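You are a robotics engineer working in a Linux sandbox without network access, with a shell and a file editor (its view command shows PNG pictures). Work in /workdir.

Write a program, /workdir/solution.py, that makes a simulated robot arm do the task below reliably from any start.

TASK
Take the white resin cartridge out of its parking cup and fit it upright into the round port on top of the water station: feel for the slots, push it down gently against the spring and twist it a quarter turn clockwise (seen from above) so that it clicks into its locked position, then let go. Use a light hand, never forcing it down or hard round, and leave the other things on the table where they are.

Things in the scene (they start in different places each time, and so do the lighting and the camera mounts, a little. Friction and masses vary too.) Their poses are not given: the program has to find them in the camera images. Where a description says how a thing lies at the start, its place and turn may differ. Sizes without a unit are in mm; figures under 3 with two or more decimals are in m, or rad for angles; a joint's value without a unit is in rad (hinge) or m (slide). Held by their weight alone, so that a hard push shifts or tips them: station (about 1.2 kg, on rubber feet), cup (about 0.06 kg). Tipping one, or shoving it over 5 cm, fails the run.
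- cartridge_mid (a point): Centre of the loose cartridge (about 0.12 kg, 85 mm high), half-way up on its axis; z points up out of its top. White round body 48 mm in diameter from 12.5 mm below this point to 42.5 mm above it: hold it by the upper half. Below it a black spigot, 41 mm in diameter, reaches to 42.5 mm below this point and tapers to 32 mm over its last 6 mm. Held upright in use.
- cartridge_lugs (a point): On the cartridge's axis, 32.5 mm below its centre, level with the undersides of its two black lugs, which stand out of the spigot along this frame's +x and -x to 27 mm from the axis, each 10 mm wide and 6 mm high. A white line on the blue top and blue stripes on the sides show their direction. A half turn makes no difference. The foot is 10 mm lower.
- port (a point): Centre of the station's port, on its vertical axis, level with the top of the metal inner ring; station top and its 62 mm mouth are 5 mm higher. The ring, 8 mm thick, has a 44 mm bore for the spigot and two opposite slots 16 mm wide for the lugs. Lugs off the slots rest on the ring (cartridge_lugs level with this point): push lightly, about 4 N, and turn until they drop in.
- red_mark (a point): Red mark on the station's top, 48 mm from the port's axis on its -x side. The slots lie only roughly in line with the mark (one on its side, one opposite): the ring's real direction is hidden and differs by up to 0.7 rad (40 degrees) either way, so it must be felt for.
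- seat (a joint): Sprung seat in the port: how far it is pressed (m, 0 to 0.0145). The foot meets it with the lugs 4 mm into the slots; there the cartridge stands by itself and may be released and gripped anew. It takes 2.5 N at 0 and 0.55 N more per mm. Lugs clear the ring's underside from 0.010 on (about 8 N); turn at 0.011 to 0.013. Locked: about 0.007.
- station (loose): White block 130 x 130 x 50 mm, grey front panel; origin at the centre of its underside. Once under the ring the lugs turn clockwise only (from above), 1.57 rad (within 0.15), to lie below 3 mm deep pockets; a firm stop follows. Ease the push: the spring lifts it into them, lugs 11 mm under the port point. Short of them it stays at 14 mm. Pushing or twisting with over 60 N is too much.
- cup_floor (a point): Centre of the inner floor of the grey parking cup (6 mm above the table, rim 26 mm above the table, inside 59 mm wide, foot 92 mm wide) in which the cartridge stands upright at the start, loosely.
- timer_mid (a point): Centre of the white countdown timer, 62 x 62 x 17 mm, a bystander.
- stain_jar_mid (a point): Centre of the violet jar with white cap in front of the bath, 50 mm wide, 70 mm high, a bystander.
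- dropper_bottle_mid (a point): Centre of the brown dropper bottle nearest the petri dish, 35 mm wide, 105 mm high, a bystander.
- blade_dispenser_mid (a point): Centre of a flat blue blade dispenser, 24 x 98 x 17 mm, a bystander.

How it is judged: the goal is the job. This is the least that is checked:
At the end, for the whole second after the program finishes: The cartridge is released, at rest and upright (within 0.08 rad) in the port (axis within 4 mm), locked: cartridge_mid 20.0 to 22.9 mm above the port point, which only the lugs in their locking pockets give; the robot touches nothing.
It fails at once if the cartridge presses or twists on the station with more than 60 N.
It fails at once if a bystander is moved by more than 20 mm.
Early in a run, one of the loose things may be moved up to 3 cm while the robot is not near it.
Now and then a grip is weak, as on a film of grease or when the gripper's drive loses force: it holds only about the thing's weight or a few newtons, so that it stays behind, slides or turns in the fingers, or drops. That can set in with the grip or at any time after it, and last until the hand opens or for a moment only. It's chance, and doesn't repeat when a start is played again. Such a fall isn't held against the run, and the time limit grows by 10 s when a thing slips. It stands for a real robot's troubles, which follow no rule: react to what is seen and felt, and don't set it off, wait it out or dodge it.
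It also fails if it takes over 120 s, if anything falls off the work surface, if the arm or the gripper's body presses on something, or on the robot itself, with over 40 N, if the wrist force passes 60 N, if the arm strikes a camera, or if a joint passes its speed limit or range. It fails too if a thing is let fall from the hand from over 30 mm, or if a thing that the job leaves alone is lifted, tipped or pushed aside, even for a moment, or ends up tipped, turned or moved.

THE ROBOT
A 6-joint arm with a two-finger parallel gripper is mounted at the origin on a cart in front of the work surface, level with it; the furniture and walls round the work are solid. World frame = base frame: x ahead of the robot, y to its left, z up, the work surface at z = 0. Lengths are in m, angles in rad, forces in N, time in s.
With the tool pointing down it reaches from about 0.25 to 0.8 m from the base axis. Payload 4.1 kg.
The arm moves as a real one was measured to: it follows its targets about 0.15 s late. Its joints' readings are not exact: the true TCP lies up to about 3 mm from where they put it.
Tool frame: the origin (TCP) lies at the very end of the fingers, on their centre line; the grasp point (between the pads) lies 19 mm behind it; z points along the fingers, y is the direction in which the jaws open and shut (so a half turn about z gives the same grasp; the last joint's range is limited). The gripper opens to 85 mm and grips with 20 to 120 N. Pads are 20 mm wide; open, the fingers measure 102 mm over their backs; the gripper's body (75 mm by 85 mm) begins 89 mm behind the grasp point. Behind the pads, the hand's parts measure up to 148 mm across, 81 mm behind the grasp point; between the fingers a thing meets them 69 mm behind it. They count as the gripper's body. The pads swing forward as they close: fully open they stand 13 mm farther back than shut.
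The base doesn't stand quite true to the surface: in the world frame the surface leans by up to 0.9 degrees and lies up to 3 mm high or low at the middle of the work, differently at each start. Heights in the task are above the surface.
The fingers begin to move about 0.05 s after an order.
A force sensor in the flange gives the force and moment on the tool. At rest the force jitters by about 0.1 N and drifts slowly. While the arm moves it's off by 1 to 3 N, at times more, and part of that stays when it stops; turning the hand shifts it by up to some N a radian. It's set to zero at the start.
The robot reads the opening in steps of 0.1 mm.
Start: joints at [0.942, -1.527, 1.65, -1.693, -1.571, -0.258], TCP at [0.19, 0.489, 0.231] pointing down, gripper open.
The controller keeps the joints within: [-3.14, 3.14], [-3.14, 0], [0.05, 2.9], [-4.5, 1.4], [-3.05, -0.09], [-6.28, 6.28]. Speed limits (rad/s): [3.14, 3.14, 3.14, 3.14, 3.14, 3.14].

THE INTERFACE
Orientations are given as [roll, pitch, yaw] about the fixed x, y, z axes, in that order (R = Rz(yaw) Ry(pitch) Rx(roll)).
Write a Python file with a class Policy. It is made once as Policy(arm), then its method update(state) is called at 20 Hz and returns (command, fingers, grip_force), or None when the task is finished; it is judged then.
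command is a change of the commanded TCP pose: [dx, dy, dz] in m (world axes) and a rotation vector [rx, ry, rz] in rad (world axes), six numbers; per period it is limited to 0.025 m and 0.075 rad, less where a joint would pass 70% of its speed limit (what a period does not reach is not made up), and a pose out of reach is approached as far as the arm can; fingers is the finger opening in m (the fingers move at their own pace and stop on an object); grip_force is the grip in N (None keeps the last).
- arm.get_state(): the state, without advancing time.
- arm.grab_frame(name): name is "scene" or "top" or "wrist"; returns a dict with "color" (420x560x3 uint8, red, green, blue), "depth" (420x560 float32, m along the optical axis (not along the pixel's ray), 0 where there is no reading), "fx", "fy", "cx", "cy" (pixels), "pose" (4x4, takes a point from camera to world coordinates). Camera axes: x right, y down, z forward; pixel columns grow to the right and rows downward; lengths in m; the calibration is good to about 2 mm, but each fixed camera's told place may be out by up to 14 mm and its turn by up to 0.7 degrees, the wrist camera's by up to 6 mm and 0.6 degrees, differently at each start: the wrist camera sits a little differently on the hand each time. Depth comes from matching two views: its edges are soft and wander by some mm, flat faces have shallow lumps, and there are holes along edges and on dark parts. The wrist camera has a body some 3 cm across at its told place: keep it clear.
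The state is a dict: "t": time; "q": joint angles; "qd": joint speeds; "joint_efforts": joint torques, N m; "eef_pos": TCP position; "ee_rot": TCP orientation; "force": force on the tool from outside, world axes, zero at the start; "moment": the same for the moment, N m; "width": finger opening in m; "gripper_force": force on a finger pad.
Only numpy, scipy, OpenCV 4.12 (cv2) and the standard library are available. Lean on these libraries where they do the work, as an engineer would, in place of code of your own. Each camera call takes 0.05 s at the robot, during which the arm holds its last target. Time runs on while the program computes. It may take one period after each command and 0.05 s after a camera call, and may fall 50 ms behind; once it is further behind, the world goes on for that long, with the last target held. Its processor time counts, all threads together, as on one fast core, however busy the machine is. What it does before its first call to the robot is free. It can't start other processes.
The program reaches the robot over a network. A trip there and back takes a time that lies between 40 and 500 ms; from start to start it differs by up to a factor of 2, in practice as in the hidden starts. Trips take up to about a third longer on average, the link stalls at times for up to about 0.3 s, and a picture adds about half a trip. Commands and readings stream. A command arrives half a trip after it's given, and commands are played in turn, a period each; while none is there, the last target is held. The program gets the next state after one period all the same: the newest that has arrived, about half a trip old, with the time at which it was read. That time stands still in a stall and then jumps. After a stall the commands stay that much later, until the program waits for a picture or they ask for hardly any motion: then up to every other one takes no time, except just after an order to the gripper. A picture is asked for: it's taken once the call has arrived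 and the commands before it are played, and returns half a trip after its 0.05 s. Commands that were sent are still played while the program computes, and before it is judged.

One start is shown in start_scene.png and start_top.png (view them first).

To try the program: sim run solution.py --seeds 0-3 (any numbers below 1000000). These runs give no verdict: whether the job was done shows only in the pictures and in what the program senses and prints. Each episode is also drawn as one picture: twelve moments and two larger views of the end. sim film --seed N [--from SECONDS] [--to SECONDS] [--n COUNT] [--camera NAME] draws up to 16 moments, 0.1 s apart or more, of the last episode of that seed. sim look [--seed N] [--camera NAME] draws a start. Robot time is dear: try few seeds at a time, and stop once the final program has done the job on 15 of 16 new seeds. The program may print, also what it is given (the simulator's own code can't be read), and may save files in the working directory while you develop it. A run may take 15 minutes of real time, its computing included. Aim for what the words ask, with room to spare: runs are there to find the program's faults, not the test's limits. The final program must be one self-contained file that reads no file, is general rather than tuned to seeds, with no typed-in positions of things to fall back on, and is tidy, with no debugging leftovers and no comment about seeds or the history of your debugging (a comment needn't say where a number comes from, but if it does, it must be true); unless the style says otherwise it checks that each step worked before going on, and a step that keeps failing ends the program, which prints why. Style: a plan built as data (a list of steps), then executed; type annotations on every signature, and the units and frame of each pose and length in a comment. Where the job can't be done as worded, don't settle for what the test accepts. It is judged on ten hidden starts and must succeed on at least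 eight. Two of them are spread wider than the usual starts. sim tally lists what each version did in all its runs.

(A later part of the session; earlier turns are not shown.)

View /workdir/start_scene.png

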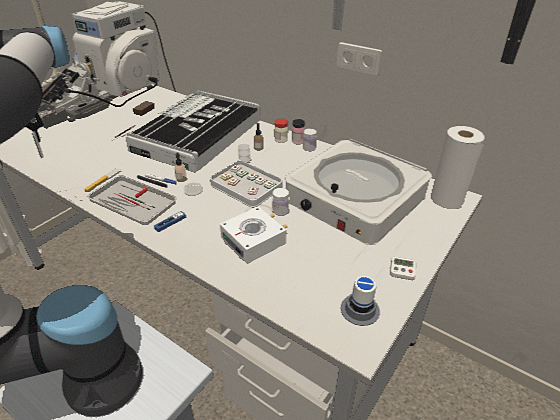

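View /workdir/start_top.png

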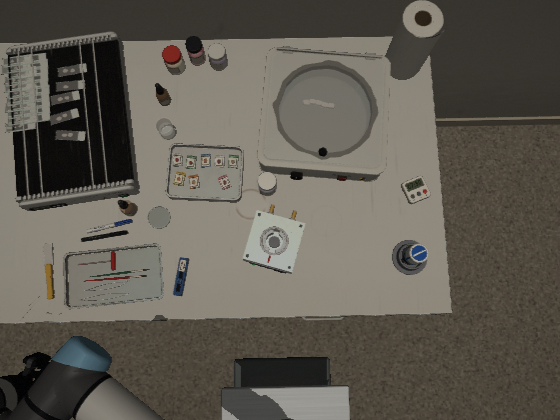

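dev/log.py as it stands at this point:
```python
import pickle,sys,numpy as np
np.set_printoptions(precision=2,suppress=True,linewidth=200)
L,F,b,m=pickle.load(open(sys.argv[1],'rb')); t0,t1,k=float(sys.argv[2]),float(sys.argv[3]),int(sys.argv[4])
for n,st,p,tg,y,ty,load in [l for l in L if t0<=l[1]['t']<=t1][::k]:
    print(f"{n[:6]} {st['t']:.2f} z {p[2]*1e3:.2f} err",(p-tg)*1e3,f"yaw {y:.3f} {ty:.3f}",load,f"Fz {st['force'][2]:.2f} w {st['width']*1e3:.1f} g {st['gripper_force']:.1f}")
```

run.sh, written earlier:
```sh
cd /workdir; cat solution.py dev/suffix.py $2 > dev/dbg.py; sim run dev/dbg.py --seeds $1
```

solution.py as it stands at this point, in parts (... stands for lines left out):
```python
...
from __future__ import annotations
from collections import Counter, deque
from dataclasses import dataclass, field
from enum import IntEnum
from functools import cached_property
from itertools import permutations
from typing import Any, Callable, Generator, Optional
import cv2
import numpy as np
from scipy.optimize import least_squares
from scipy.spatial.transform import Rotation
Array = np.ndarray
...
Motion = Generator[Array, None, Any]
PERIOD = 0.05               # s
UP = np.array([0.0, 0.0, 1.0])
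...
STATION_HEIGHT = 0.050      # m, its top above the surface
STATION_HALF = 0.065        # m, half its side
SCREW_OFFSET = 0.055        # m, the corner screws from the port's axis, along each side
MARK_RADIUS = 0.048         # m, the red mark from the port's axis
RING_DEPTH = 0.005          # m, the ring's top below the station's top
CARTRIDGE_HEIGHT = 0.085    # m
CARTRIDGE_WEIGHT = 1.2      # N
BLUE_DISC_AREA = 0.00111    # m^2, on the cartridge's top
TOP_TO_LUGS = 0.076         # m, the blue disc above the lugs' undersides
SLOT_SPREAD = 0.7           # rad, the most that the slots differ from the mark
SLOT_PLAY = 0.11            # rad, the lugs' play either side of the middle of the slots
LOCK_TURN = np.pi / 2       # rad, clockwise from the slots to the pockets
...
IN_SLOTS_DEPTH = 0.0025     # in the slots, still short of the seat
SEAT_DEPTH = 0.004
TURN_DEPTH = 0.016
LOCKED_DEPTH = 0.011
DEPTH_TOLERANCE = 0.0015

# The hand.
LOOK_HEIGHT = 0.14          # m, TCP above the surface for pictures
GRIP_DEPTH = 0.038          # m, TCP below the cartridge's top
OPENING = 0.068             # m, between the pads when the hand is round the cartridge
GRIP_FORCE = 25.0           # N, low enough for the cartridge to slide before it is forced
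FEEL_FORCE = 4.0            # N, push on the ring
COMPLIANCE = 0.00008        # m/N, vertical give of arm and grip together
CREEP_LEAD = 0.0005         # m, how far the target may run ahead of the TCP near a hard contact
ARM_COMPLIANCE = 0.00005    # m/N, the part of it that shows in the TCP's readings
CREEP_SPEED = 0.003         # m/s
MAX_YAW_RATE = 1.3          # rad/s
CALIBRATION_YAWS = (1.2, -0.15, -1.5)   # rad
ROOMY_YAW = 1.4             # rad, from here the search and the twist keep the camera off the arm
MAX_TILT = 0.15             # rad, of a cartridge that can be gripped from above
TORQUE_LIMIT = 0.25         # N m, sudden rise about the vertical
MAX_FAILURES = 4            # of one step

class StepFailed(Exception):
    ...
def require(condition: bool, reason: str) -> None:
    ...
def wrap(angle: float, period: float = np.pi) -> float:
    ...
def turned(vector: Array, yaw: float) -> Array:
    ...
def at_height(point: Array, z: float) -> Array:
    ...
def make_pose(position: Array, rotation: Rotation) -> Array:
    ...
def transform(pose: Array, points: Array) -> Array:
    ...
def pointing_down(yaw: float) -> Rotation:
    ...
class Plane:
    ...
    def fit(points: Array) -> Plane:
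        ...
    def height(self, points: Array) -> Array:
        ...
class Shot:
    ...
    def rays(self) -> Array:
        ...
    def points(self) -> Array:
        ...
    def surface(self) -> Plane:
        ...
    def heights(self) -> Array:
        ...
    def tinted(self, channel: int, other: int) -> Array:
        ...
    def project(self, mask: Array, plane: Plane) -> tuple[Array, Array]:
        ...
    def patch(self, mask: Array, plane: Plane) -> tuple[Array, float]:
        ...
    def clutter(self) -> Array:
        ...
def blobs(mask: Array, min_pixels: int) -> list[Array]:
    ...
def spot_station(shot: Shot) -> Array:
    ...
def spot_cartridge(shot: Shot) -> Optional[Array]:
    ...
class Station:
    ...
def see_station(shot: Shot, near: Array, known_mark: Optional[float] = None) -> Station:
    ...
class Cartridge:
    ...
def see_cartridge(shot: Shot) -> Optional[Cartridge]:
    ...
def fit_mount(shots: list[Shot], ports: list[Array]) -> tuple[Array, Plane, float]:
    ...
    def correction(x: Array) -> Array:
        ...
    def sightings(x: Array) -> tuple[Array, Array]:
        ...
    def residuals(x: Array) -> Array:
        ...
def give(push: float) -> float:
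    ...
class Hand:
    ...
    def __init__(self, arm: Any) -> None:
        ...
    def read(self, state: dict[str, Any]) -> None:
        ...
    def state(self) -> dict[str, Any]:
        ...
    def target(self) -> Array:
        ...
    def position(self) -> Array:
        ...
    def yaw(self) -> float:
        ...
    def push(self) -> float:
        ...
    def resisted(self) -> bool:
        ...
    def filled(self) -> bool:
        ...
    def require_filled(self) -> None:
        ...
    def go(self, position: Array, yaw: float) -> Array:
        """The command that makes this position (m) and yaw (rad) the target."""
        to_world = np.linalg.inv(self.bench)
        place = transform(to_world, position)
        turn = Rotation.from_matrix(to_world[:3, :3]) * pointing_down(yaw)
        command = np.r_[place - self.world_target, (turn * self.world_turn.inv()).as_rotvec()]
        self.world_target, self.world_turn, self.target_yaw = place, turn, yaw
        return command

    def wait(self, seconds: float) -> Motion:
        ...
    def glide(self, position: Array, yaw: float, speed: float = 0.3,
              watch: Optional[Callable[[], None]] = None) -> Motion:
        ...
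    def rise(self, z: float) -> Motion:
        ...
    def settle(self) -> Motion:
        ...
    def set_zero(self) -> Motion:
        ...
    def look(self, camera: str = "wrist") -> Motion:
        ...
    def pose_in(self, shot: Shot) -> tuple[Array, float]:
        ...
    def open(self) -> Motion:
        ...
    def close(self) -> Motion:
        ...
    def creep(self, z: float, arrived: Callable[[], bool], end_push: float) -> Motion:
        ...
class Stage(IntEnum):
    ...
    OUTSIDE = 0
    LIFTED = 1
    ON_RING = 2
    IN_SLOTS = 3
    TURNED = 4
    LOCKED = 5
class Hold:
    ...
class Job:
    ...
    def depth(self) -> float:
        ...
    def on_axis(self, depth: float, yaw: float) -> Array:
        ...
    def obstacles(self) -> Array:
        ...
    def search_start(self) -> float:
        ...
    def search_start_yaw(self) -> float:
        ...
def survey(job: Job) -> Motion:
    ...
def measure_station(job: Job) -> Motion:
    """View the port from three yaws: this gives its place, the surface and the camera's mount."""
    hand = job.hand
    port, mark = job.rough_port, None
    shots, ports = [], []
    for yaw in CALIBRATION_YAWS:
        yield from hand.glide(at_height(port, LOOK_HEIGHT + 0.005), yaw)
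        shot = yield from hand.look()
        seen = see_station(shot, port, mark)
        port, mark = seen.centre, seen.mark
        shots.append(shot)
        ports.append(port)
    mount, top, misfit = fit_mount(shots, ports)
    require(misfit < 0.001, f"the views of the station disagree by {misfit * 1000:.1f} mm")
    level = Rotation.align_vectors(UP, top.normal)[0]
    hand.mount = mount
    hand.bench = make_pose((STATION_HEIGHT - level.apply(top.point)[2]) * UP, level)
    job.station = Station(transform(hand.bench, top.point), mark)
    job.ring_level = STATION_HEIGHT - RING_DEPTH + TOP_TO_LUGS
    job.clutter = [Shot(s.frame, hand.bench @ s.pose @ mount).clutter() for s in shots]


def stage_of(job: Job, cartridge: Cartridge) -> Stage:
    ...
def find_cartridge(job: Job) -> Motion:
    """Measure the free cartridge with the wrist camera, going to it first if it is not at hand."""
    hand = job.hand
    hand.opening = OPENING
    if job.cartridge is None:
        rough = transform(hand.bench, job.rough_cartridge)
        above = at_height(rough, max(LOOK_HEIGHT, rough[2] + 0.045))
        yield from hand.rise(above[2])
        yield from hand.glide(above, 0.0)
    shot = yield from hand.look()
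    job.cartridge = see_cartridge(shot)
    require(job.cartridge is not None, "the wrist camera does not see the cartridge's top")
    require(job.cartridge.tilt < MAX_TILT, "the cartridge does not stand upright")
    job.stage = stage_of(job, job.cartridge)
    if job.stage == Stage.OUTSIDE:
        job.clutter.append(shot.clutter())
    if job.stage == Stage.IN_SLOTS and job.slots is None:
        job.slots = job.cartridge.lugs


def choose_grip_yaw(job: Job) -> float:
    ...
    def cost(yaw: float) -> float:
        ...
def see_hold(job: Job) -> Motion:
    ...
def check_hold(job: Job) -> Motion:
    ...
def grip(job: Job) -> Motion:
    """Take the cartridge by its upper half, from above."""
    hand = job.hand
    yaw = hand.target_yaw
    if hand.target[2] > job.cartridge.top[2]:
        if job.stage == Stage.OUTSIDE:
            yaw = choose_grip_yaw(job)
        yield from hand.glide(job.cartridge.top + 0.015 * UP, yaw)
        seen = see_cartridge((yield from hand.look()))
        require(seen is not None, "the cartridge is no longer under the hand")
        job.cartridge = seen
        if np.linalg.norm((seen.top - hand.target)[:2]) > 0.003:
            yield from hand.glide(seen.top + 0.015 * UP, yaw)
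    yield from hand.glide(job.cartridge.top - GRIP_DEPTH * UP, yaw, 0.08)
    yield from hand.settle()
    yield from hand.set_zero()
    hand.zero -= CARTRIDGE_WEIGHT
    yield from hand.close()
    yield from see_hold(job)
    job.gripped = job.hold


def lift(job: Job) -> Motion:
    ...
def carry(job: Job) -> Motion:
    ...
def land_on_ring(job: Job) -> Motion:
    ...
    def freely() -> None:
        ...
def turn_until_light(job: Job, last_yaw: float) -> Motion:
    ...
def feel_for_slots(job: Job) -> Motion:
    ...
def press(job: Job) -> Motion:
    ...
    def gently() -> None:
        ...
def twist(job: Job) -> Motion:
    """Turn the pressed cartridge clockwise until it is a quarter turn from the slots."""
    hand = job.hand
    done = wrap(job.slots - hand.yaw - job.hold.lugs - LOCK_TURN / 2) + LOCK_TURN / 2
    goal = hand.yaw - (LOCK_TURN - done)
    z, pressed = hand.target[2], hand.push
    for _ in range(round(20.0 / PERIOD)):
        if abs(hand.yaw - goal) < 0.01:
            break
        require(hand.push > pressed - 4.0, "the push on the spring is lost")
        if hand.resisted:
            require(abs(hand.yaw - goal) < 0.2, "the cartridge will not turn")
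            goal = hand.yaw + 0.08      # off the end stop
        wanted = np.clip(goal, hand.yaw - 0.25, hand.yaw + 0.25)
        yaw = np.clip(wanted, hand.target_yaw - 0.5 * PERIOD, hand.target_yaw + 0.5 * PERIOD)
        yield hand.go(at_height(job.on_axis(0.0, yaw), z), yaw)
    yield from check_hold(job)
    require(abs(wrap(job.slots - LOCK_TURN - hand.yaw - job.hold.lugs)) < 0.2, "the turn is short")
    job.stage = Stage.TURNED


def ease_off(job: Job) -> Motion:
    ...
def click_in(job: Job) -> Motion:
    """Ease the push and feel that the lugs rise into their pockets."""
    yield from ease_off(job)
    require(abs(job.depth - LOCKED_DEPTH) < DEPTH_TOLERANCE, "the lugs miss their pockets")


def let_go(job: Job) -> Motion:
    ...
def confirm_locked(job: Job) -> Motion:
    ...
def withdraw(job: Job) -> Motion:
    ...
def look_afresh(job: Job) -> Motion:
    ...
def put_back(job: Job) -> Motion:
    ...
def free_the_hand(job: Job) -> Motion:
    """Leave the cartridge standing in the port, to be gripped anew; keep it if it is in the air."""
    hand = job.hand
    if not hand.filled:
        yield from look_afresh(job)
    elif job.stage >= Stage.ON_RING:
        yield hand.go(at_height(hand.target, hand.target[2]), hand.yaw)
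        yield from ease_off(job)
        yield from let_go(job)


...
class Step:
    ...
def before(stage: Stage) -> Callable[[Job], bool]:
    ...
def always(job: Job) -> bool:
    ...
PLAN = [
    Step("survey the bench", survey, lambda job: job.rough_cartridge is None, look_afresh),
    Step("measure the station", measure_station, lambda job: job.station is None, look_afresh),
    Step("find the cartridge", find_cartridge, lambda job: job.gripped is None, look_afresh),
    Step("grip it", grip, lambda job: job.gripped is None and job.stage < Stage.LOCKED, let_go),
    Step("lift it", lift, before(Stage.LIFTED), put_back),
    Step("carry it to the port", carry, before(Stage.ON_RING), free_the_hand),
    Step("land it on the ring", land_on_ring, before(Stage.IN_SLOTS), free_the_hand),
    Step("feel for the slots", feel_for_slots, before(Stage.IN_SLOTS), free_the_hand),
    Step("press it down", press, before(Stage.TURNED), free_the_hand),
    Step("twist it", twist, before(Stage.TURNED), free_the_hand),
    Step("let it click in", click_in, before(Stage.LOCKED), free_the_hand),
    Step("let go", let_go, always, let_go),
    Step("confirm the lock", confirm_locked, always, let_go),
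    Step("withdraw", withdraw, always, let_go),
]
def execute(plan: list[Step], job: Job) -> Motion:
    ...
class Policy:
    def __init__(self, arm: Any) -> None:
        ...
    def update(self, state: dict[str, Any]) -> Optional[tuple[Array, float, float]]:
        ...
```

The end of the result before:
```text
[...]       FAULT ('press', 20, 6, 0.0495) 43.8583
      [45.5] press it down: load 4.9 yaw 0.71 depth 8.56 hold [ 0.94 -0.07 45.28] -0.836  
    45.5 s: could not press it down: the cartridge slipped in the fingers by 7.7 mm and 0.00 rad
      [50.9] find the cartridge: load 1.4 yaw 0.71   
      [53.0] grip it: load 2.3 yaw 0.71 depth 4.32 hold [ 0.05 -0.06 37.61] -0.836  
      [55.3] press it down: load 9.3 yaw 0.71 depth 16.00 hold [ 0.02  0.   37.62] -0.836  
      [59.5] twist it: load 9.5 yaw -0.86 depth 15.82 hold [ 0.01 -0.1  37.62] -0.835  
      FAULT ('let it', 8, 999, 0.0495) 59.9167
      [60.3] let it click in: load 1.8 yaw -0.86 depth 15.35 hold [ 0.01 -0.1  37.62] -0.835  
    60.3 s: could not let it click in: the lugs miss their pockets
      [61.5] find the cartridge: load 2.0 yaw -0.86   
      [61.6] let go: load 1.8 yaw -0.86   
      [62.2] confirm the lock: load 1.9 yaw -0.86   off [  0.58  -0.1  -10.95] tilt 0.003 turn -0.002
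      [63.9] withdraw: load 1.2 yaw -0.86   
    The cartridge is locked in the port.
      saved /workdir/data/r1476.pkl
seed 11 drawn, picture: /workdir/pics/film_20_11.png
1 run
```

```bash
cd /workdir; python3 - <<'E'
import sys;sys.path.insert(0,'.')
from solution import *
import pickle,glob
np.set_printoptions(precision=3,suppress=True)
L,F,b,m=pickle.load(open('data/r1453.pkl','rb'))
for n,c,f,st in F:
    if n.startswith(('measure','find')):
        s=Shot(f,b@f['pose']@m); p=s.clutter(); tcp=transform(b,st['eef_pos']); k=np.linalg.norm(p[:,:2]-tcp[:2],axis=1)<.09
        print(n,st['t'],tcp,np.sort(p[k,2])[::-1][:12])
for p in glob.glob('data/r*.pkl'):
    L,F,b,m=pickle.load(open(p,'rb'))
    sh=[(Shot(f,f['pose']),st) for n,c,f,st in F if n.startswith('measure')][-3:]
    print(p,round(fit_mount([s for s,_ in sh],[see_station(s,st['eef_pos'],0.).centre for s,st in sh])[2]*1e3,2),end='; ')
E
```

```text
measure the station 4.475 [0.459 0.1   0.144] [0.054 0.053 0.053 0.053 0.053 0.053 0.052 0.052 0.052 0.052 0.052 0.052]
measure the station 6.8833 [0.455 0.095 0.144] [0.053 0.053 0.052 0.052 0.052 0.052 0.052 0.052 0.052 0.052 0.052 0.052]
measure the station 9.3083 [0.465 0.082 0.144] [0.053 0.052 0.052 0.052 0.052 0.052 0.052 0.052 0.052 0.052 0.052 0.052]
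measure the station 17.825 [0.465 0.082 0.144] [0.053 0.052 0.052 0.052 0.052 0.052 0.052 0.052 0.052 0.052 0.052 0.052]
measure the station 20.25 [0.461 0.076 0.144] [0.053 0.052 0.052 0.052 0.052 0.052 0.052 0.052 0.052 0.052 0.052 0.052]
measure the station 22.5917 [0.465 0.082 0.144] [0.053 0.052 0.052 0.052 0.052 0.052 0.052 0.052 0.052 0.052 0.052 0.052]
find the cartridge 25.3583 [ 0.489 -0.11   0.14 ] [0.093 0.093 0.093 0.093 0.093 0.093 0.093 0.093 0.093 0.093 0.093 0.093]
find the cartridge 32.5417 [ 0.49  -0.113  0.065] [0.124 0.124 0.124 0.123 0.123 0.123 0.123 0.123 0.123 0.123 0.123 0.123]
find the cartridge 56.4083 [0.468 0.077 0.082] [0.125 0.124 0.124 0.124 0.124 0.123 0.123 0.123 0.123 0.123 0.123 0.123]
find the cartridge 75.6583 [0.468 0.077 0.068] [0.124 0.124 0.124 0.124 0.124 0.124 0.124 0.124 0.124 0.124 0.124 0.124]
find the cartridge 79.5833 [0.469 0.077 0.069] [0.125 0.125 0.125 0.124 0.124 0.124 0.124 0.124 0.124 0.124 0.124 0.123]
find the cartridge 83.3833 [0.469 0.076 0.07 ] [0.125 0.125 0.124 0.124 0.124 0.124 0.124 0.124 0.124 0.124 0.124 0.124]
find the cartridge 87.2833 [0.469 0.076 0.069] [0.125 0.125 0.125 0.124 0.124 0.124 0.124 0.124 0.124 0.124 0.124 0.124]
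data/r1326.pkl 0.12; data/r1476.pkl 0.1; data/r1288.pkl 0.1; data/r1453.pkl 0.17; data/r1289.pkl 0.05; data/r1183.pkl 0.13; data/r1290.pkl 0.18; data/r1184.pkl 0.14; data/r1342.pkl 0.07; data/r1285.pkl 0.04; data/r1318.pkl 0.1; data/r1329.pkl 0.23;
```

```bash
cd /workdir; python3 - <<'E'
s=open('/workdir/solution.py').read()
def rep(a,b):
    global s
    assert s.count(a)==1,(a,s.count(a)); s=s.replace(a,b)
rep("MAX_YAW_RATE = 1.3 ","MAX_YAW_RATE = 1.2 ")
rep('''        """The command that makes this position (m) and yaw (rad) the target."""
''','''        """The command that moves the target to a position (m) and yaw (rad), as far as allowed."""
        shift, swing = position - self.target, yaw - self.target_yaw
        share = 1 / max(1.0, np.linalg.norm(shift) / 0.02, abs(swing) / 0.065)  # m, rad a period
        position, yaw = self.target + share * shift, self.target_yaw + share * swing
''')
rep("        yield hand.go(at_height(hand.target, hand.target[2]), hand.yaw)\n","        if hand.resisted:\n            yield from hand.glide(hand.target, hand.yaw + 0.03)     # rad, back off\n")
rep('''    if job.cartridge is None:
        rough = transform(hand.bench, job.rough_cartridge)
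        above = at_height(rough, max(LOOK_HEIGHT, rough[2] + 0.045))
        yield from hand.rise(above[2])
        yield from hand.glide(above, 0.0)
    shot = yield from hand.look()
''','''    if job.cartridge is None:
        rough = transform(hand.bench, job.rough_cartridge)
        above = at_height(rough, max(LOOK_HEIGHT, rough[2] + 0.045))    # m
        yield from hand.rise(above[2])
        yield from hand.glide(above, 0.0)
        shot = yield from hand.look()
        job.clutter.append(shot.clutter())
    else:
        shot = yield from hand.look()
''')
rep('''    if job.stage == Stage.OUTSIDE:
        job.clutter.append(shot.clutter())
''','')
rep('''    for yaw in CALIBRATION_YAWS:
        yield from hand.glide(at_height(port, LOOK_HEIGHT + 0.005), yaw)
''','''    for yaw in CALIBRATION_YAWS * 2:        # a second round, should the station be moved meanwhile
        yield from hand.glide(at_height(port, LOOK_HEIGHT), yaw)
''')
rep("    shots, ports = [], []\n","    shots, ports = deque(maxlen=3), deque(maxlen=3)\n")
rep('''    mount, top, misfit = fit_mount(shots, ports)
    require(misfit < 0.001, f"the views of the station disagree by {misfit * 1000:.1f} mm")
''','''        if len(shots) == 3:
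            mount, top, misfit = fit_mount(list(shots), list(ports))
            if misfit < 0.0005:     # m
                break
    else:
        raise StepFailed(f"the views of the station disagree by {misfit * 1000:.1f} mm")
''')
rep("LOOK_HEIGHT = 0.14 ","LOOK_HEIGHT = 0.145")
rep('''    yield from ease_off(job)
    require(abs(job.depth - LOCKED''','''    yield from ease_off(job)
    yield from check_hold(job)
    if job.depth > LOCKED_DEPTH + DEPTH_TOLERANCE:
        job.slots -= 0.1        # rad, so that the next twist goes a little further
    require(abs(job.depth - LOCKED''')
open('/workdir/solution.py','w').write(s)
E
sed "s/__FAULTS__/[('twist',30,999,.0495)]/" dev/fault.py > dev/f1.py
cat >> dev/f1.py <<'E'
_lift=PLAN[4].run
def _l2(job):
    yield from _lift(job)
    job.station=Station(job.station.centre+[.02,-.02,0],job.station.mark+.1); print('  FAULT station belief shifted')
PLAN[4]=_dc.replace(PLAN[4],run=_l2)
_tw=PLAN[9].run;_n=[0]
def _t2(job):
    _n[0]+=1
    if _n[0]==2: job.slots+=.22; print('  FAULT short turn')
    yield from _tw(job)
PLAN[9]=_dc.replace(PLAN[9],run=_t2)
E
sed "s/__FAULTS__/[('land',14,8,.052)]/" dev/fault.py > dev/f2.py
sed "s/__FAULTS__/[('carry',35,999,.052)]/" dev/fault.py > dev/f3.py
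sh dev/run.sh 10 dev/f1.py | cut -c1-170;sh dev/run.sh 12 dev/f2.py | cut -c1-170; sh dev/run.sh 13 dev/f3.py | cut -c1-170
```

```text
seed 10: ran (72.63 s, 0.12 s of it while the program computed)
  peaks (forces smoothed over 0.04 s; joint_speed as a share of its limit): {'wrist_N': 7.69, 'joint_speed': 0.38}
  printed:
      [1.2] survey the bench: load 0.1 yaw 1.20   
      [14.0] measure the station: load -0.0 yaw 1.20   
      [16.6] find the cartridge: load 0.2 yaw 0.00   
      [21.2] grip it: load 5.0 yaw 0.00 depth 29.66 hold [ 0.17 -0.02 37.58] -0.822  
      [22.3] lift it: load -1.2 yaw 0.00 depth 18.09 hold [ 0.19 -0.03 37.55] -0.821  
      FAULT station belief shifted
      [27.0] carry it to the port: load -0.7 yaw 1.44 depth -43.92 hold [ 0.15 -0.02 37.56] -0.819  
      [35.7] land it on the ring: load 6.6 yaw 1.44 depth 0.00 hold [ 0.18  0.01 37.58] -0.822  
      [41.4] feel for the slots: load -0.2 yaw 0.69 depth 1.84 hold [ 0.17 -0.04 37.55] -0.822 slots 0.135 ring 121.38 
      [44.1] press it down: load 8.6 yaw 0.69 depth 15.91 hold [ 0.19 -0.   37.63] -0.824  
      FAULT ('twist', 30, 999, 0.0495) 45.6417
      [46.1] twist it: load 2.2 yaw -0.03 depth 16.13 hold [ 0.19 -0.   37.63] -0.824  
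    46.1 s: could not twist it: the push on the spring is lost
      [47.5] find the cartridge: load 1.1 yaw -0.26   
      [49.9] grip it: load 6.0 yaw -0.26 depth 13.99 hold [ 0.03 -0.01 37.68] -0.567  
      [50.9] press it down: load 8.4 yaw -0.26 depth 15.90 hold [ 0.   -0.02 37.68] -0.567  
      FAULT short turn
      [54.1] twist it: load 9.3 yaw -0.92 depth 15.86 hold [-0.   -0.04 37.68] -0.565  
      [57.2] let it click in: load -2.0 yaw -0.92 depth 13.46 hold [ 0.03 -0.02 37.65] -0.566  
    57.2 s: could not let it click in: the lugs miss their pockets
      [58.5] find the cartridge: load 1.2 yaw -0.92   
      [60.2] grip it: load 4.5 yaw -0.92 depth 13.79 hold [ 0.03 -0.03 37.63] -0.568  
      [61.3] press it down: load 8.2 yaw -0.92 depth 15.85 hold [-0.   -0.05 37.66] -0.567  
      [62.7] twist it: load 8.9 yaw -1.02 depth 15.81 hold [-0.01 -0.03 37.66] -0.568  
      [67.8] let it click in: load -3.7 yaw -1.02 depth 10.89 hold [ 0.04 -0.03 37.63] -0.567  
      [68.3] let go: load 1.4 yaw -1.02   
      [69.1] confirm the lock: load 1.3 yaw -1.02   off [  0.06  -0.05 -10.91] tilt 0.005 turn 0.000
      [71.0] withdraw: load 1.1 yaw -1.02   
    The cartridge is locked in the port.
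      saved /workdir/data/r1541.pkl
seed 10 drawn, picture: /workdir/pics/film_21_10.png
1 run
seed 12: ran (65.65 s, 0.19 s of it while the program computed)
  peaks (forces smoothed over 0.04 s; joint_speed as a share of its limit): {'wrist_N': 7.7, 'joint_speed': 0.46}
  printed:
      [0.8] survey the bench: load 0.1 yaw 1.20   
      [10.0] measure the station: load 0.2 yaw -1.50   
      [13.0] find the cartridge: load 0.1 yaw -0.00   
      [17.7] grip it: load 4.8 yaw 0.70 depth 28.04 hold [ 0.21 -0.01 37.84] -0.715  
      [18.6] lift it: load -1.2 yaw 0.70 depth 16.54 hold [ 0.23 -0.04 37.82] -0.714  
      [21.0] carry it to the port: load -0.8 yaw 1.35 depth -43.88 hold [ 0.23 -0.04 37.85] -0.713  
      FAULT ('land', 14, 8, 0.052) 21.6583
      [22.6] land it on the ring: load 6.5 yaw 1.35 depth -0.79 hold [ 0.36 -0.01 22.24] -0.716  
    22.6 s: could not land it on the ring: the spigot does not enter the bore
      [23.7] carry it to the port: load -0.9 yaw 1.36 depth -43.60 hold [ 0.36 -0.06 22.  ] -0.714  
      [30.9] land it on the ring: load 4.3 yaw 1.35 depth -0.69 hold [ 0.38 -0.05 22.01] -0.713  
    30.9 s: could not land it on the ring: the cartridge slipped in the fingers by 15.8 mm and 0.00 rad
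      [31.9] find the cartridge: load 1.1 yaw 1.35   
      [34.3] grip it: load 3.1 yaw 1.35 depth -0.77 hold [ 0.19  0.02 37.91] -0.600  
      [36.9] land it on the ring: load 1.6 yaw 1.24 depth -0.81 hold [ 0.18 -0.01 36.16] -0.598  
    36.9 s: could not land it on the ring: the cartridge slipped in the fingers by 1.7 mm and 0.00 rad
      [38.0] find the cartridge: load 1.6 yaw 1.24   
      [39.5] grip it: load 5.0 yaw 1.24 depth -0.72 hold [ 0.16  0.01 37.68] -0.599  
      [42.9] land it on the ring: load 4.6 yaw 1.24 depth 0.00 hold [ 0.16 -0.02 37.66] -0.600  
      [50.8] feel for the slots: load 0.2 yaw -0.19 depth 1.80 hold [ 0.18 -0.07 37.67] -0.598 slots -0.539 ring 121.74 
      [53.4] press it down: load 9.1 yaw -0.19 depth 15.92 hold [ 0.15 -0.02 37.7 ] -0.597  
      [57.6] twist it: load 9.2 yaw -1.76 depth 15.76 hold [ 0.16 -0.06 37.7 ] -0.598  
      [61.4] let it click in: load -2.9 yaw -1.76 depth 10.92 hold [ 0.15 -0.01 37.64] -0.599  
      [61.8] let go: load 1.3 yaw -1.76   
      [62.5] confirm the lock: load 1.3 yaw -1.76   off [  0.11  -0.1  -10.94] tilt 0.003 turn 0.002
      [64.2] withdraw: load 1.1 yaw -1.76   
    The cartridge is locked in the port.
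      saved /workdir/data/r1564.pkl
seed 12 drawn, picture: /workdir/pics/film_22_12.png
1 run
seed 13: ran (29.38 s, 0.08 s of it while the program computed)
  peaks (forces smoothed over 0.04 s; joint_speed as a share of its limit): {'wrist_N': 5.5, 'joint_speed': 0.43}
  printed:
      [1.1] survey the bench: load 0.1 yaw 1.20   
      [9.4] measure the station: load -0.2 yaw -1.50   
      [12.4] find the cartridge: load -0.1 yaw -0.00   
      [17.2] grip it: load 4.2 yaw -0.20 depth 29.48 hold [ 0.08  0.05 37.56] -0.718  
      [18.3] lift it: load -0.6 yaw -0.20 depth 18.00 hold [ 0.1   0.05 37.5 ] -0.718  
      FAULT ('carry', 35, 999, 0.052) 20.0667
      [20.5] carry it to the port: load -0.5 yaw 0.59 depth -43.98 hold [ 0.1   0.05 37.5 ] -0.718  
    20.5 s: could not carry it to the port: the cartridge is not in the hand
      [25.4] survey the bench: load 0.9 yaw 1.13   
    25.4 s: could not survey the bench: the top camera sees no standing cartridge
      [26.2] survey the bench: load 0.8 yaw 1.13   
    26.2 s: could not survey the bench: the top camera sees no standing cartridge
      [27.1] survey the bench: load 0.8 yaw 1.13   
    27.1 s: could not survey the bench: the top camera sees no standing cartridge
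      [28.0] survey the bench: load 0.9 yaw 1.13   
    28.0 s: could not survey the bench: the top camera sees no standing cartridge
    Giving up: 'survey the bench' failed 4 times.
      saved /workdir/data/r1589.pkl
seed 13 drawn, picture: /workdir/pics/film_23_13.png
1 run
```

View /workdir/pics/film_23_13.png

```bash
cd /workdir; python3 dev/log.py data/r1564.pkl 31 37 3; python3 dev/log.py data/r1564.pkl 60 61.9 1
```

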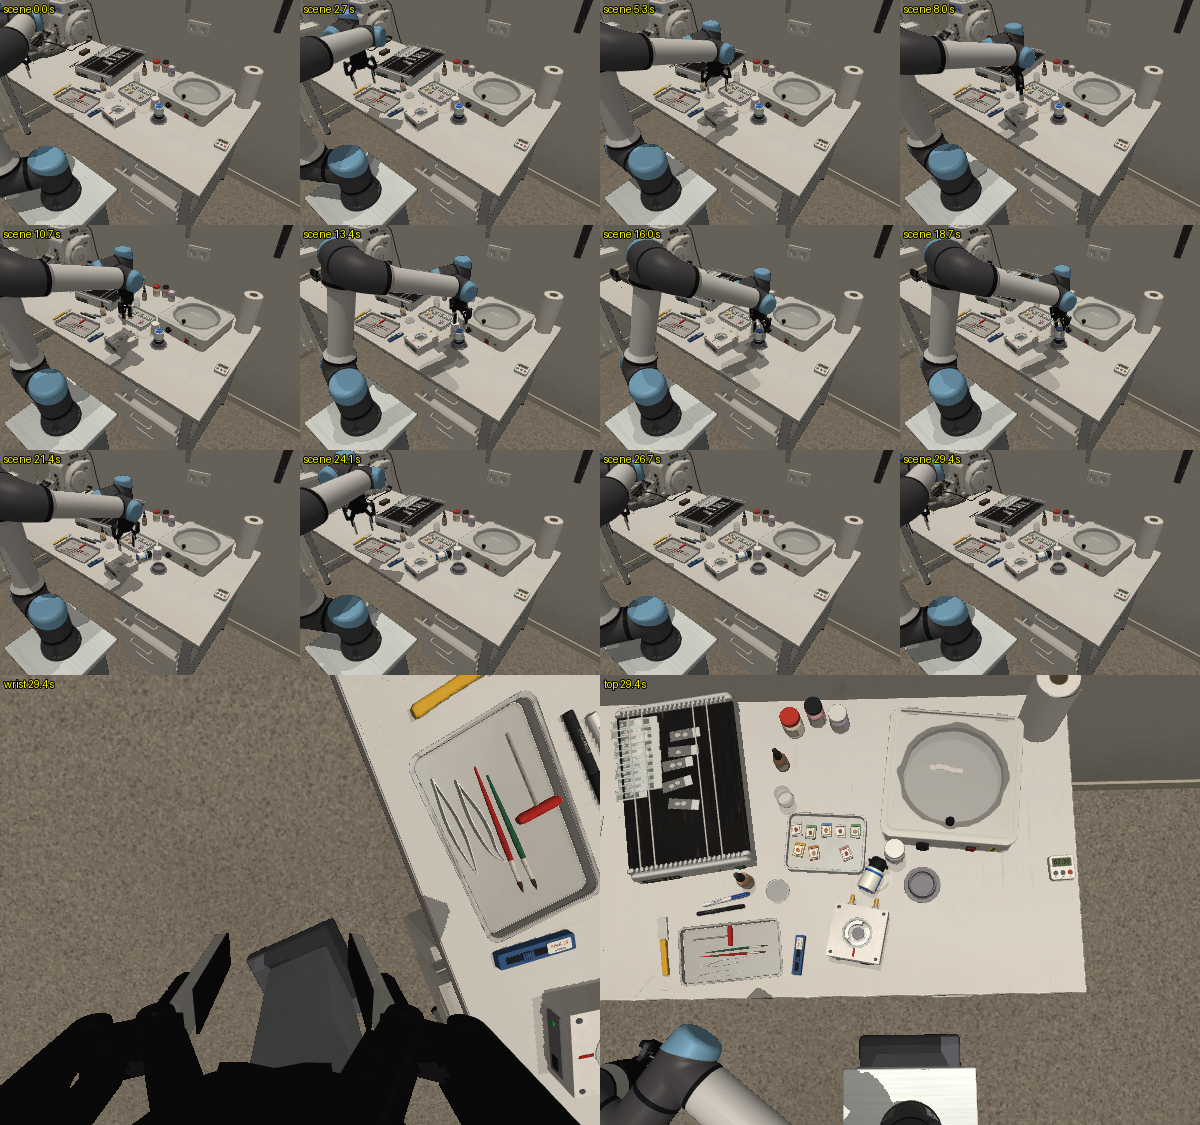

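```text
recove 31.03 z 99.68 err [ 0.08 -0.02  0.13] yaw 1.353 1.354 3.2186973299474273 Fz 2.27 w 45.9 g 26.1
recove 31.21 z 99.55 err [-0. -0.  0.] yaw 1.353 1.354 1.4868666275938227 Fz 0.56 w 54.2 g 0.0
find t 31.36 z 99.55 err [ 0. -0. -0.] yaw 1.353 1.354 1.445465062005171 Fz 0.41 w 68.0 g 0.0
find t 31.42 z 99.56 err [ 0.   -0.02  0.01] yaw 1.353 1.354 1.3919816017307183 Fz 0.46 w 68.0 g 0.0
grip i 31.98 z 99.55 err [-0.02 -0.08  2.97] yaw 1.353 1.354 1.103756227471671 Fz 0.26 w 68.0 g 0.0
grip i 32.11 z 99.55 err [-0.14 -0.31 12.84] yaw 1.353 1.354 1.2548611279318362 Fz 0.17 w 68.0 g 0.0
grip i 32.30 z 99.06 err [-0.1  -0.37 15.32] yaw 1.353 1.354 1.665578022174943 Fz 1.32 w 68.0 g 0.0
grip i 32.43 z 94.18 err [-0.05 -0.25 10.44] yaw 1.354 1.354 1.546757425016033 Fz 0.62 w 68.0 g 0.0
grip i 32.58 z 86.59 err [-0.03 -0.07  2.85] yaw 1.353 1.354 0.9659198192841804 Fz 0.03 w 68.0 g 0.0
grip i 32.75 z 84.02 err [-0.04  0.01  0.29] yaw 1.353 1.354 0.9659198192841804 Fz 0.46 w 68.0 g 0.0
grip i 32.89 z 83.78 err [ 0.01 -0.01  0.05] yaw 1.353 1.354 1.5831921425532773 Fz 0.47 w 68.0 g 0.0
grip i 33.03 z 83.74 err [ 0.01 -0.01  0.  ] yaw 1.353 1.354 1.563407169394289 Fz 0.63 w 68.0 g 0.0
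grip i 33.18 z 83.73 err [-0.   -0.   -0.01] yaw 1.353 1.354 1.1802178355862338 Fz 0.43 w 68.0 g 0.0
grip i 33.31 z 83.75 err [ 0.02 -0.01  0.01] yaw 1.353 1.354 1.2232503207499423 Fz 0.67 w 68.0 g 0.0
grip i 33.48 z 83.73 err [ 0.   -0.01 -0.01] yaw 1.353 1.354 1.1806985426876606 Fz 0.14 w 55.8 g 0.0
grip i 33.66 z 84.03 err [ 0.18 -0.08  0.29] yaw 1.353 1.354 5.143197198785337 Fz 4.52 w 46.5 g 25.8
grip i 33.76 z 83.90 err [ 0.11 -0.04  0.16] yaw 1.353 1.354 3.289608261874307 Fz 2.66 w 46.5 g 21.5
land i 33.94 z 83.87 err [ 0.13  0.   -0.46] yaw 1.353 1.354 3.140591128123577 Fz 2.61 w 46.5 g 21.5
land i 34.43 z 83.86 err [ 0.18  0.2  -2.24] yaw 1.353 1.348 2.4301259983173296 Fz 1.80 w 46.6 g 17.0
land i 34.58 z 83.94 err [ 0.07  0.19 -2.15] yaw 1.353 1.284 1.6336722482183834 Fz -1.05 w 46.6 g 16.9
land i 34.74 z 85.37 err [-0.02  0.07 -0.73] yaw 1.352 1.239 -0.4211400838420145 Fz -0.54 w 46.6 g 16.3
land i 34.88 z 85.91 err [-0.02  0.02 -0.19] yaw 1.328 1.239 -0.59888883277771 Fz -1.47 w 46.6 g 16.1
land i 35.05 z 85.97 err [-0.07  0.03 -0.12] yaw 1.267 1.239 -0.6041772277532751 Fz -1.23 w 46.6 g 16.0
land i 35.20 z 85.98 err [-0.08  0.03 -0.11] yaw 1.244 1.239 -0.6698151035487072 Fz -1.38 w 46.6 g 16.0
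land i 35.36 z 85.97 err [-0.08  0.03 -0.12] yaw 1.240 1.239 -0.630052572550321 Fz -1.28 w 46.6 g 16.0
land i 35.50 z 85.99 err [-0.07  0.04 -0.11] yaw 1.239 1.239 -0.6067570302690792 Fz -1.23 w 46.6 g 16.0
land i 35.63 z 85.99 err [-0.07  0.03 -0.11] yaw 1.239 1.239 -0.45145304311270595 Fz -1.34 w 46.6 g 16.9
land i 35.78 z 85.99 err [-0.07  0.03  0.34] yaw 1.239 1.239 0.2732939291848524 Fz -0.89 w 46.6 g 17.1
land i 35.94 z 85.99 err [-0.07  0.03  0.44] yaw 1.239 1.239 0.09882016211616929 Fz -0.94 w 46.6 g 17.1
land i 36.06 z 85.94 err [-0.04  0.01  0.5 ] yaw 1.239 1.239 1.109965876415699 Fz 0.52 w 46.6 g 17.1
land i 36.22 z 85.74 err [ 0.02 -0.01  0.05] yaw 1.239 1.239 2.785242405088745 Fz 1.63 w 46.6 g 17.3
land i 36.33 z 85.66 err [ 0.04 -0.02 -0.03] yaw 1.239 1.239 2.9427466587562217 Fz 1.98 w 46.6 g 17.4
recove 36.53 z 85.65 err [-0.   -0.   -0.03] yaw 1.239 1.239 1.5972064008026239 Fz 0.43 w 46.6 g 17.3
let it 60.05 z 72.16 err [ 0.41 -0.21 -0.23] yaw -1.763 -1.763 6.5611028504430395 Fz 4.88 w 46.2 g 26.5
let it 60.09 z 72.24 err [ 0.41 -0.21 -0.25] yaw -1.763 -1.763 6.183048796504774 Fz 4.76 w 46.2 g 26.5
let it 60.15 z 72.36 err [ 0.42 -0.22 -0.26] yaw -1.763 -1.763 6.062413292551681 Fz 4.67 w 46.2 g 26.5
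let it 60.20 z 72.47 err [ 0.42 -0.23 -0.26] yaw -1.763 -1.763 6.062413292551681 Fz 4.98 w 46.2 g 26.5
let it 60.25 z 72.56 err [ 0.42 -0.22 -0.25] yaw -1.763 -1.763 6.166370739014799 Fz 4.86 w 46.2 g 26.5
let it 60.29 z 72.61 err [ 0.41 -0.22 -0.25] yaw -1.763 -1.763 6.166370739014799 Fz 4.84 w 46.2 g 26.5
let it 60.33 z 72.67 err [ 0.41 -0.22 -0.25] yaw -1.763 -1.763 6.1448476990984 Fz 4.61 w 46.2 g 26.5
let it 60.38 z 72.78 err [ 0.41 -0.22 -0.26] yaw -1.763 -1.763 5.910526571827313 Fz 4.60 w 46.2 g 26.5
let it 60.45 z 72.92 err [ 0.41 -0.22 -0.26] yaw -1.763 -1.763 5.907539009861688 Fz 4.20 w 46.2 g 26.5
let it 60.48 z 72.99 err [ 0.41 -0.22 -0.27] yaw -1.763 -1.763 5.772949467032546 Fz 4.47 w 46.2 g 26.5
let it 60.54 z 73.07 err [ 0.4  -0.2  -0.28] yaw -1.763 -1.763 5.5018626718959185 Fz 2.38 w 46.2 g 26.3
let it 60.59 z 73.08 err [ 0.38 -0.18 -0.38] yaw -1.763 -1.763 3.6829064790807253 Fz 1.41 w 46.2 g 26.2
let it 60.64 z 73.10 err [ 0.34 -0.18 -0.42] yaw -1.763 -1.763 2.714570492414337 Fz 0.63 w 46.2 g 26.1
let it 60.65 z 73.11 err [ 0.34 -0.17 -0.06] yaw -1.763 -1.763 1.9286778094311325 Fz 0.44 w 46.2 g 26.1
let it 60.70 z 73.14 err [ 0.32 -0.15 -0.04] yaw -1.763 -1.763 1.7384818161229636 Fz -0.73 w 46.2 g 26.0
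let it 60.74 z 73.16 err [ 0.28 -0.14 -0.01] yaw -1.763 -1.763 0.5721562813179148 Fz -1.56 w 46.2 g 26.0
let it 60.74 z 73.16 err [ 0.28 -0.14 -0.01] yaw -1.763 -1.763 0.5721562813179148 Fz -1.56 w 46.2 g 26.0
let it 60.89 z 73.25 err [ 0.17 -0.1   0.08] yaw -1.763 -1.763 -0.2609496622354208 Fz -4.84 w 46.2 g 26.3
let it 60.95 z 73.26 err [ 0.11 -0.08  0.09] yaw -1.763 -1.763 -3.5365631311847103 Fz -5.15 w 46.2 g 26.4
let it 60.99 z 73.26 err [ 0.06 -0.05  0.09] yaw -1.763 -1.763 -3.8483776236002587 Fz -5.28 w 46.2 g 26.4
let go 61.04 z 73.18 err [ 0.09 -0.08  0.  ] yaw -1.763 -1.763 -2.9110123012322733 Fz -4.21 w 46.2 g 26.4
let go 61.42 z 73.17 err [ 0.08 -0.06 -0.  ] yaw -1.763 -1.763 -0.37716151580382107 Fz -1.40 w 46.2 g 26.7
let go 61.49 z 73.17 err [ 0.09 -0.09 -0.  ] yaw -1.763 -1.763 -0.19013197519028147 Fz -1.49 w 46.2 g 26.7
let go 61.52 z 73.17 err [ 0.09 -0.07  0.  ] yaw -1.763 -1.763 -0.09896383143912146 Fz -1.23 w 46.2 g 26.7
let go 61.61 z 73.18 err [ 0.1  -0.08  0.01] yaw -1.763 -1.763 0.07101377624013683 Fz -1.06 w 46.2 g 26.7
let go 61.65 z 73.17 err [ 0.09 -0.07 -0.  ] yaw -1.763 -1.763 0.07101377624013683 Fz -7.26 w 46.8 g 16.1
let go 61.71 z 73.08 err [-0.04  0.01 -0.09] yaw -1.763 -1.763 0.2441654291664086 Fz 0.11 w 54.6 g 0.0
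let go 61.76 z 73.13 err [-0.01 -0.   -0.04] yaw -1.763 -1.763 1.2880453577651585 Fz -0.02 w 62.1 g 0.0
confir 61.81 z 73.16 err [ 0.01 -0.02 -0.01] yaw -1.763 -1.763 1.2880453577651585 Fz -0.13 w 67.6 g 0.0
confir 61.86 z 73.16 err [ 0.    0.   -0.01] yaw -1.763 -1.763 1.2569018037092687 Fz -0.05 w 68.0 g 0.0
confir 61.89 z 73.16 err [ 0.01 -0.   -0.01] yaw -1.763 -1.763 1.1760931965498997 Fz -0.32 w 68.0 g 0.0
```

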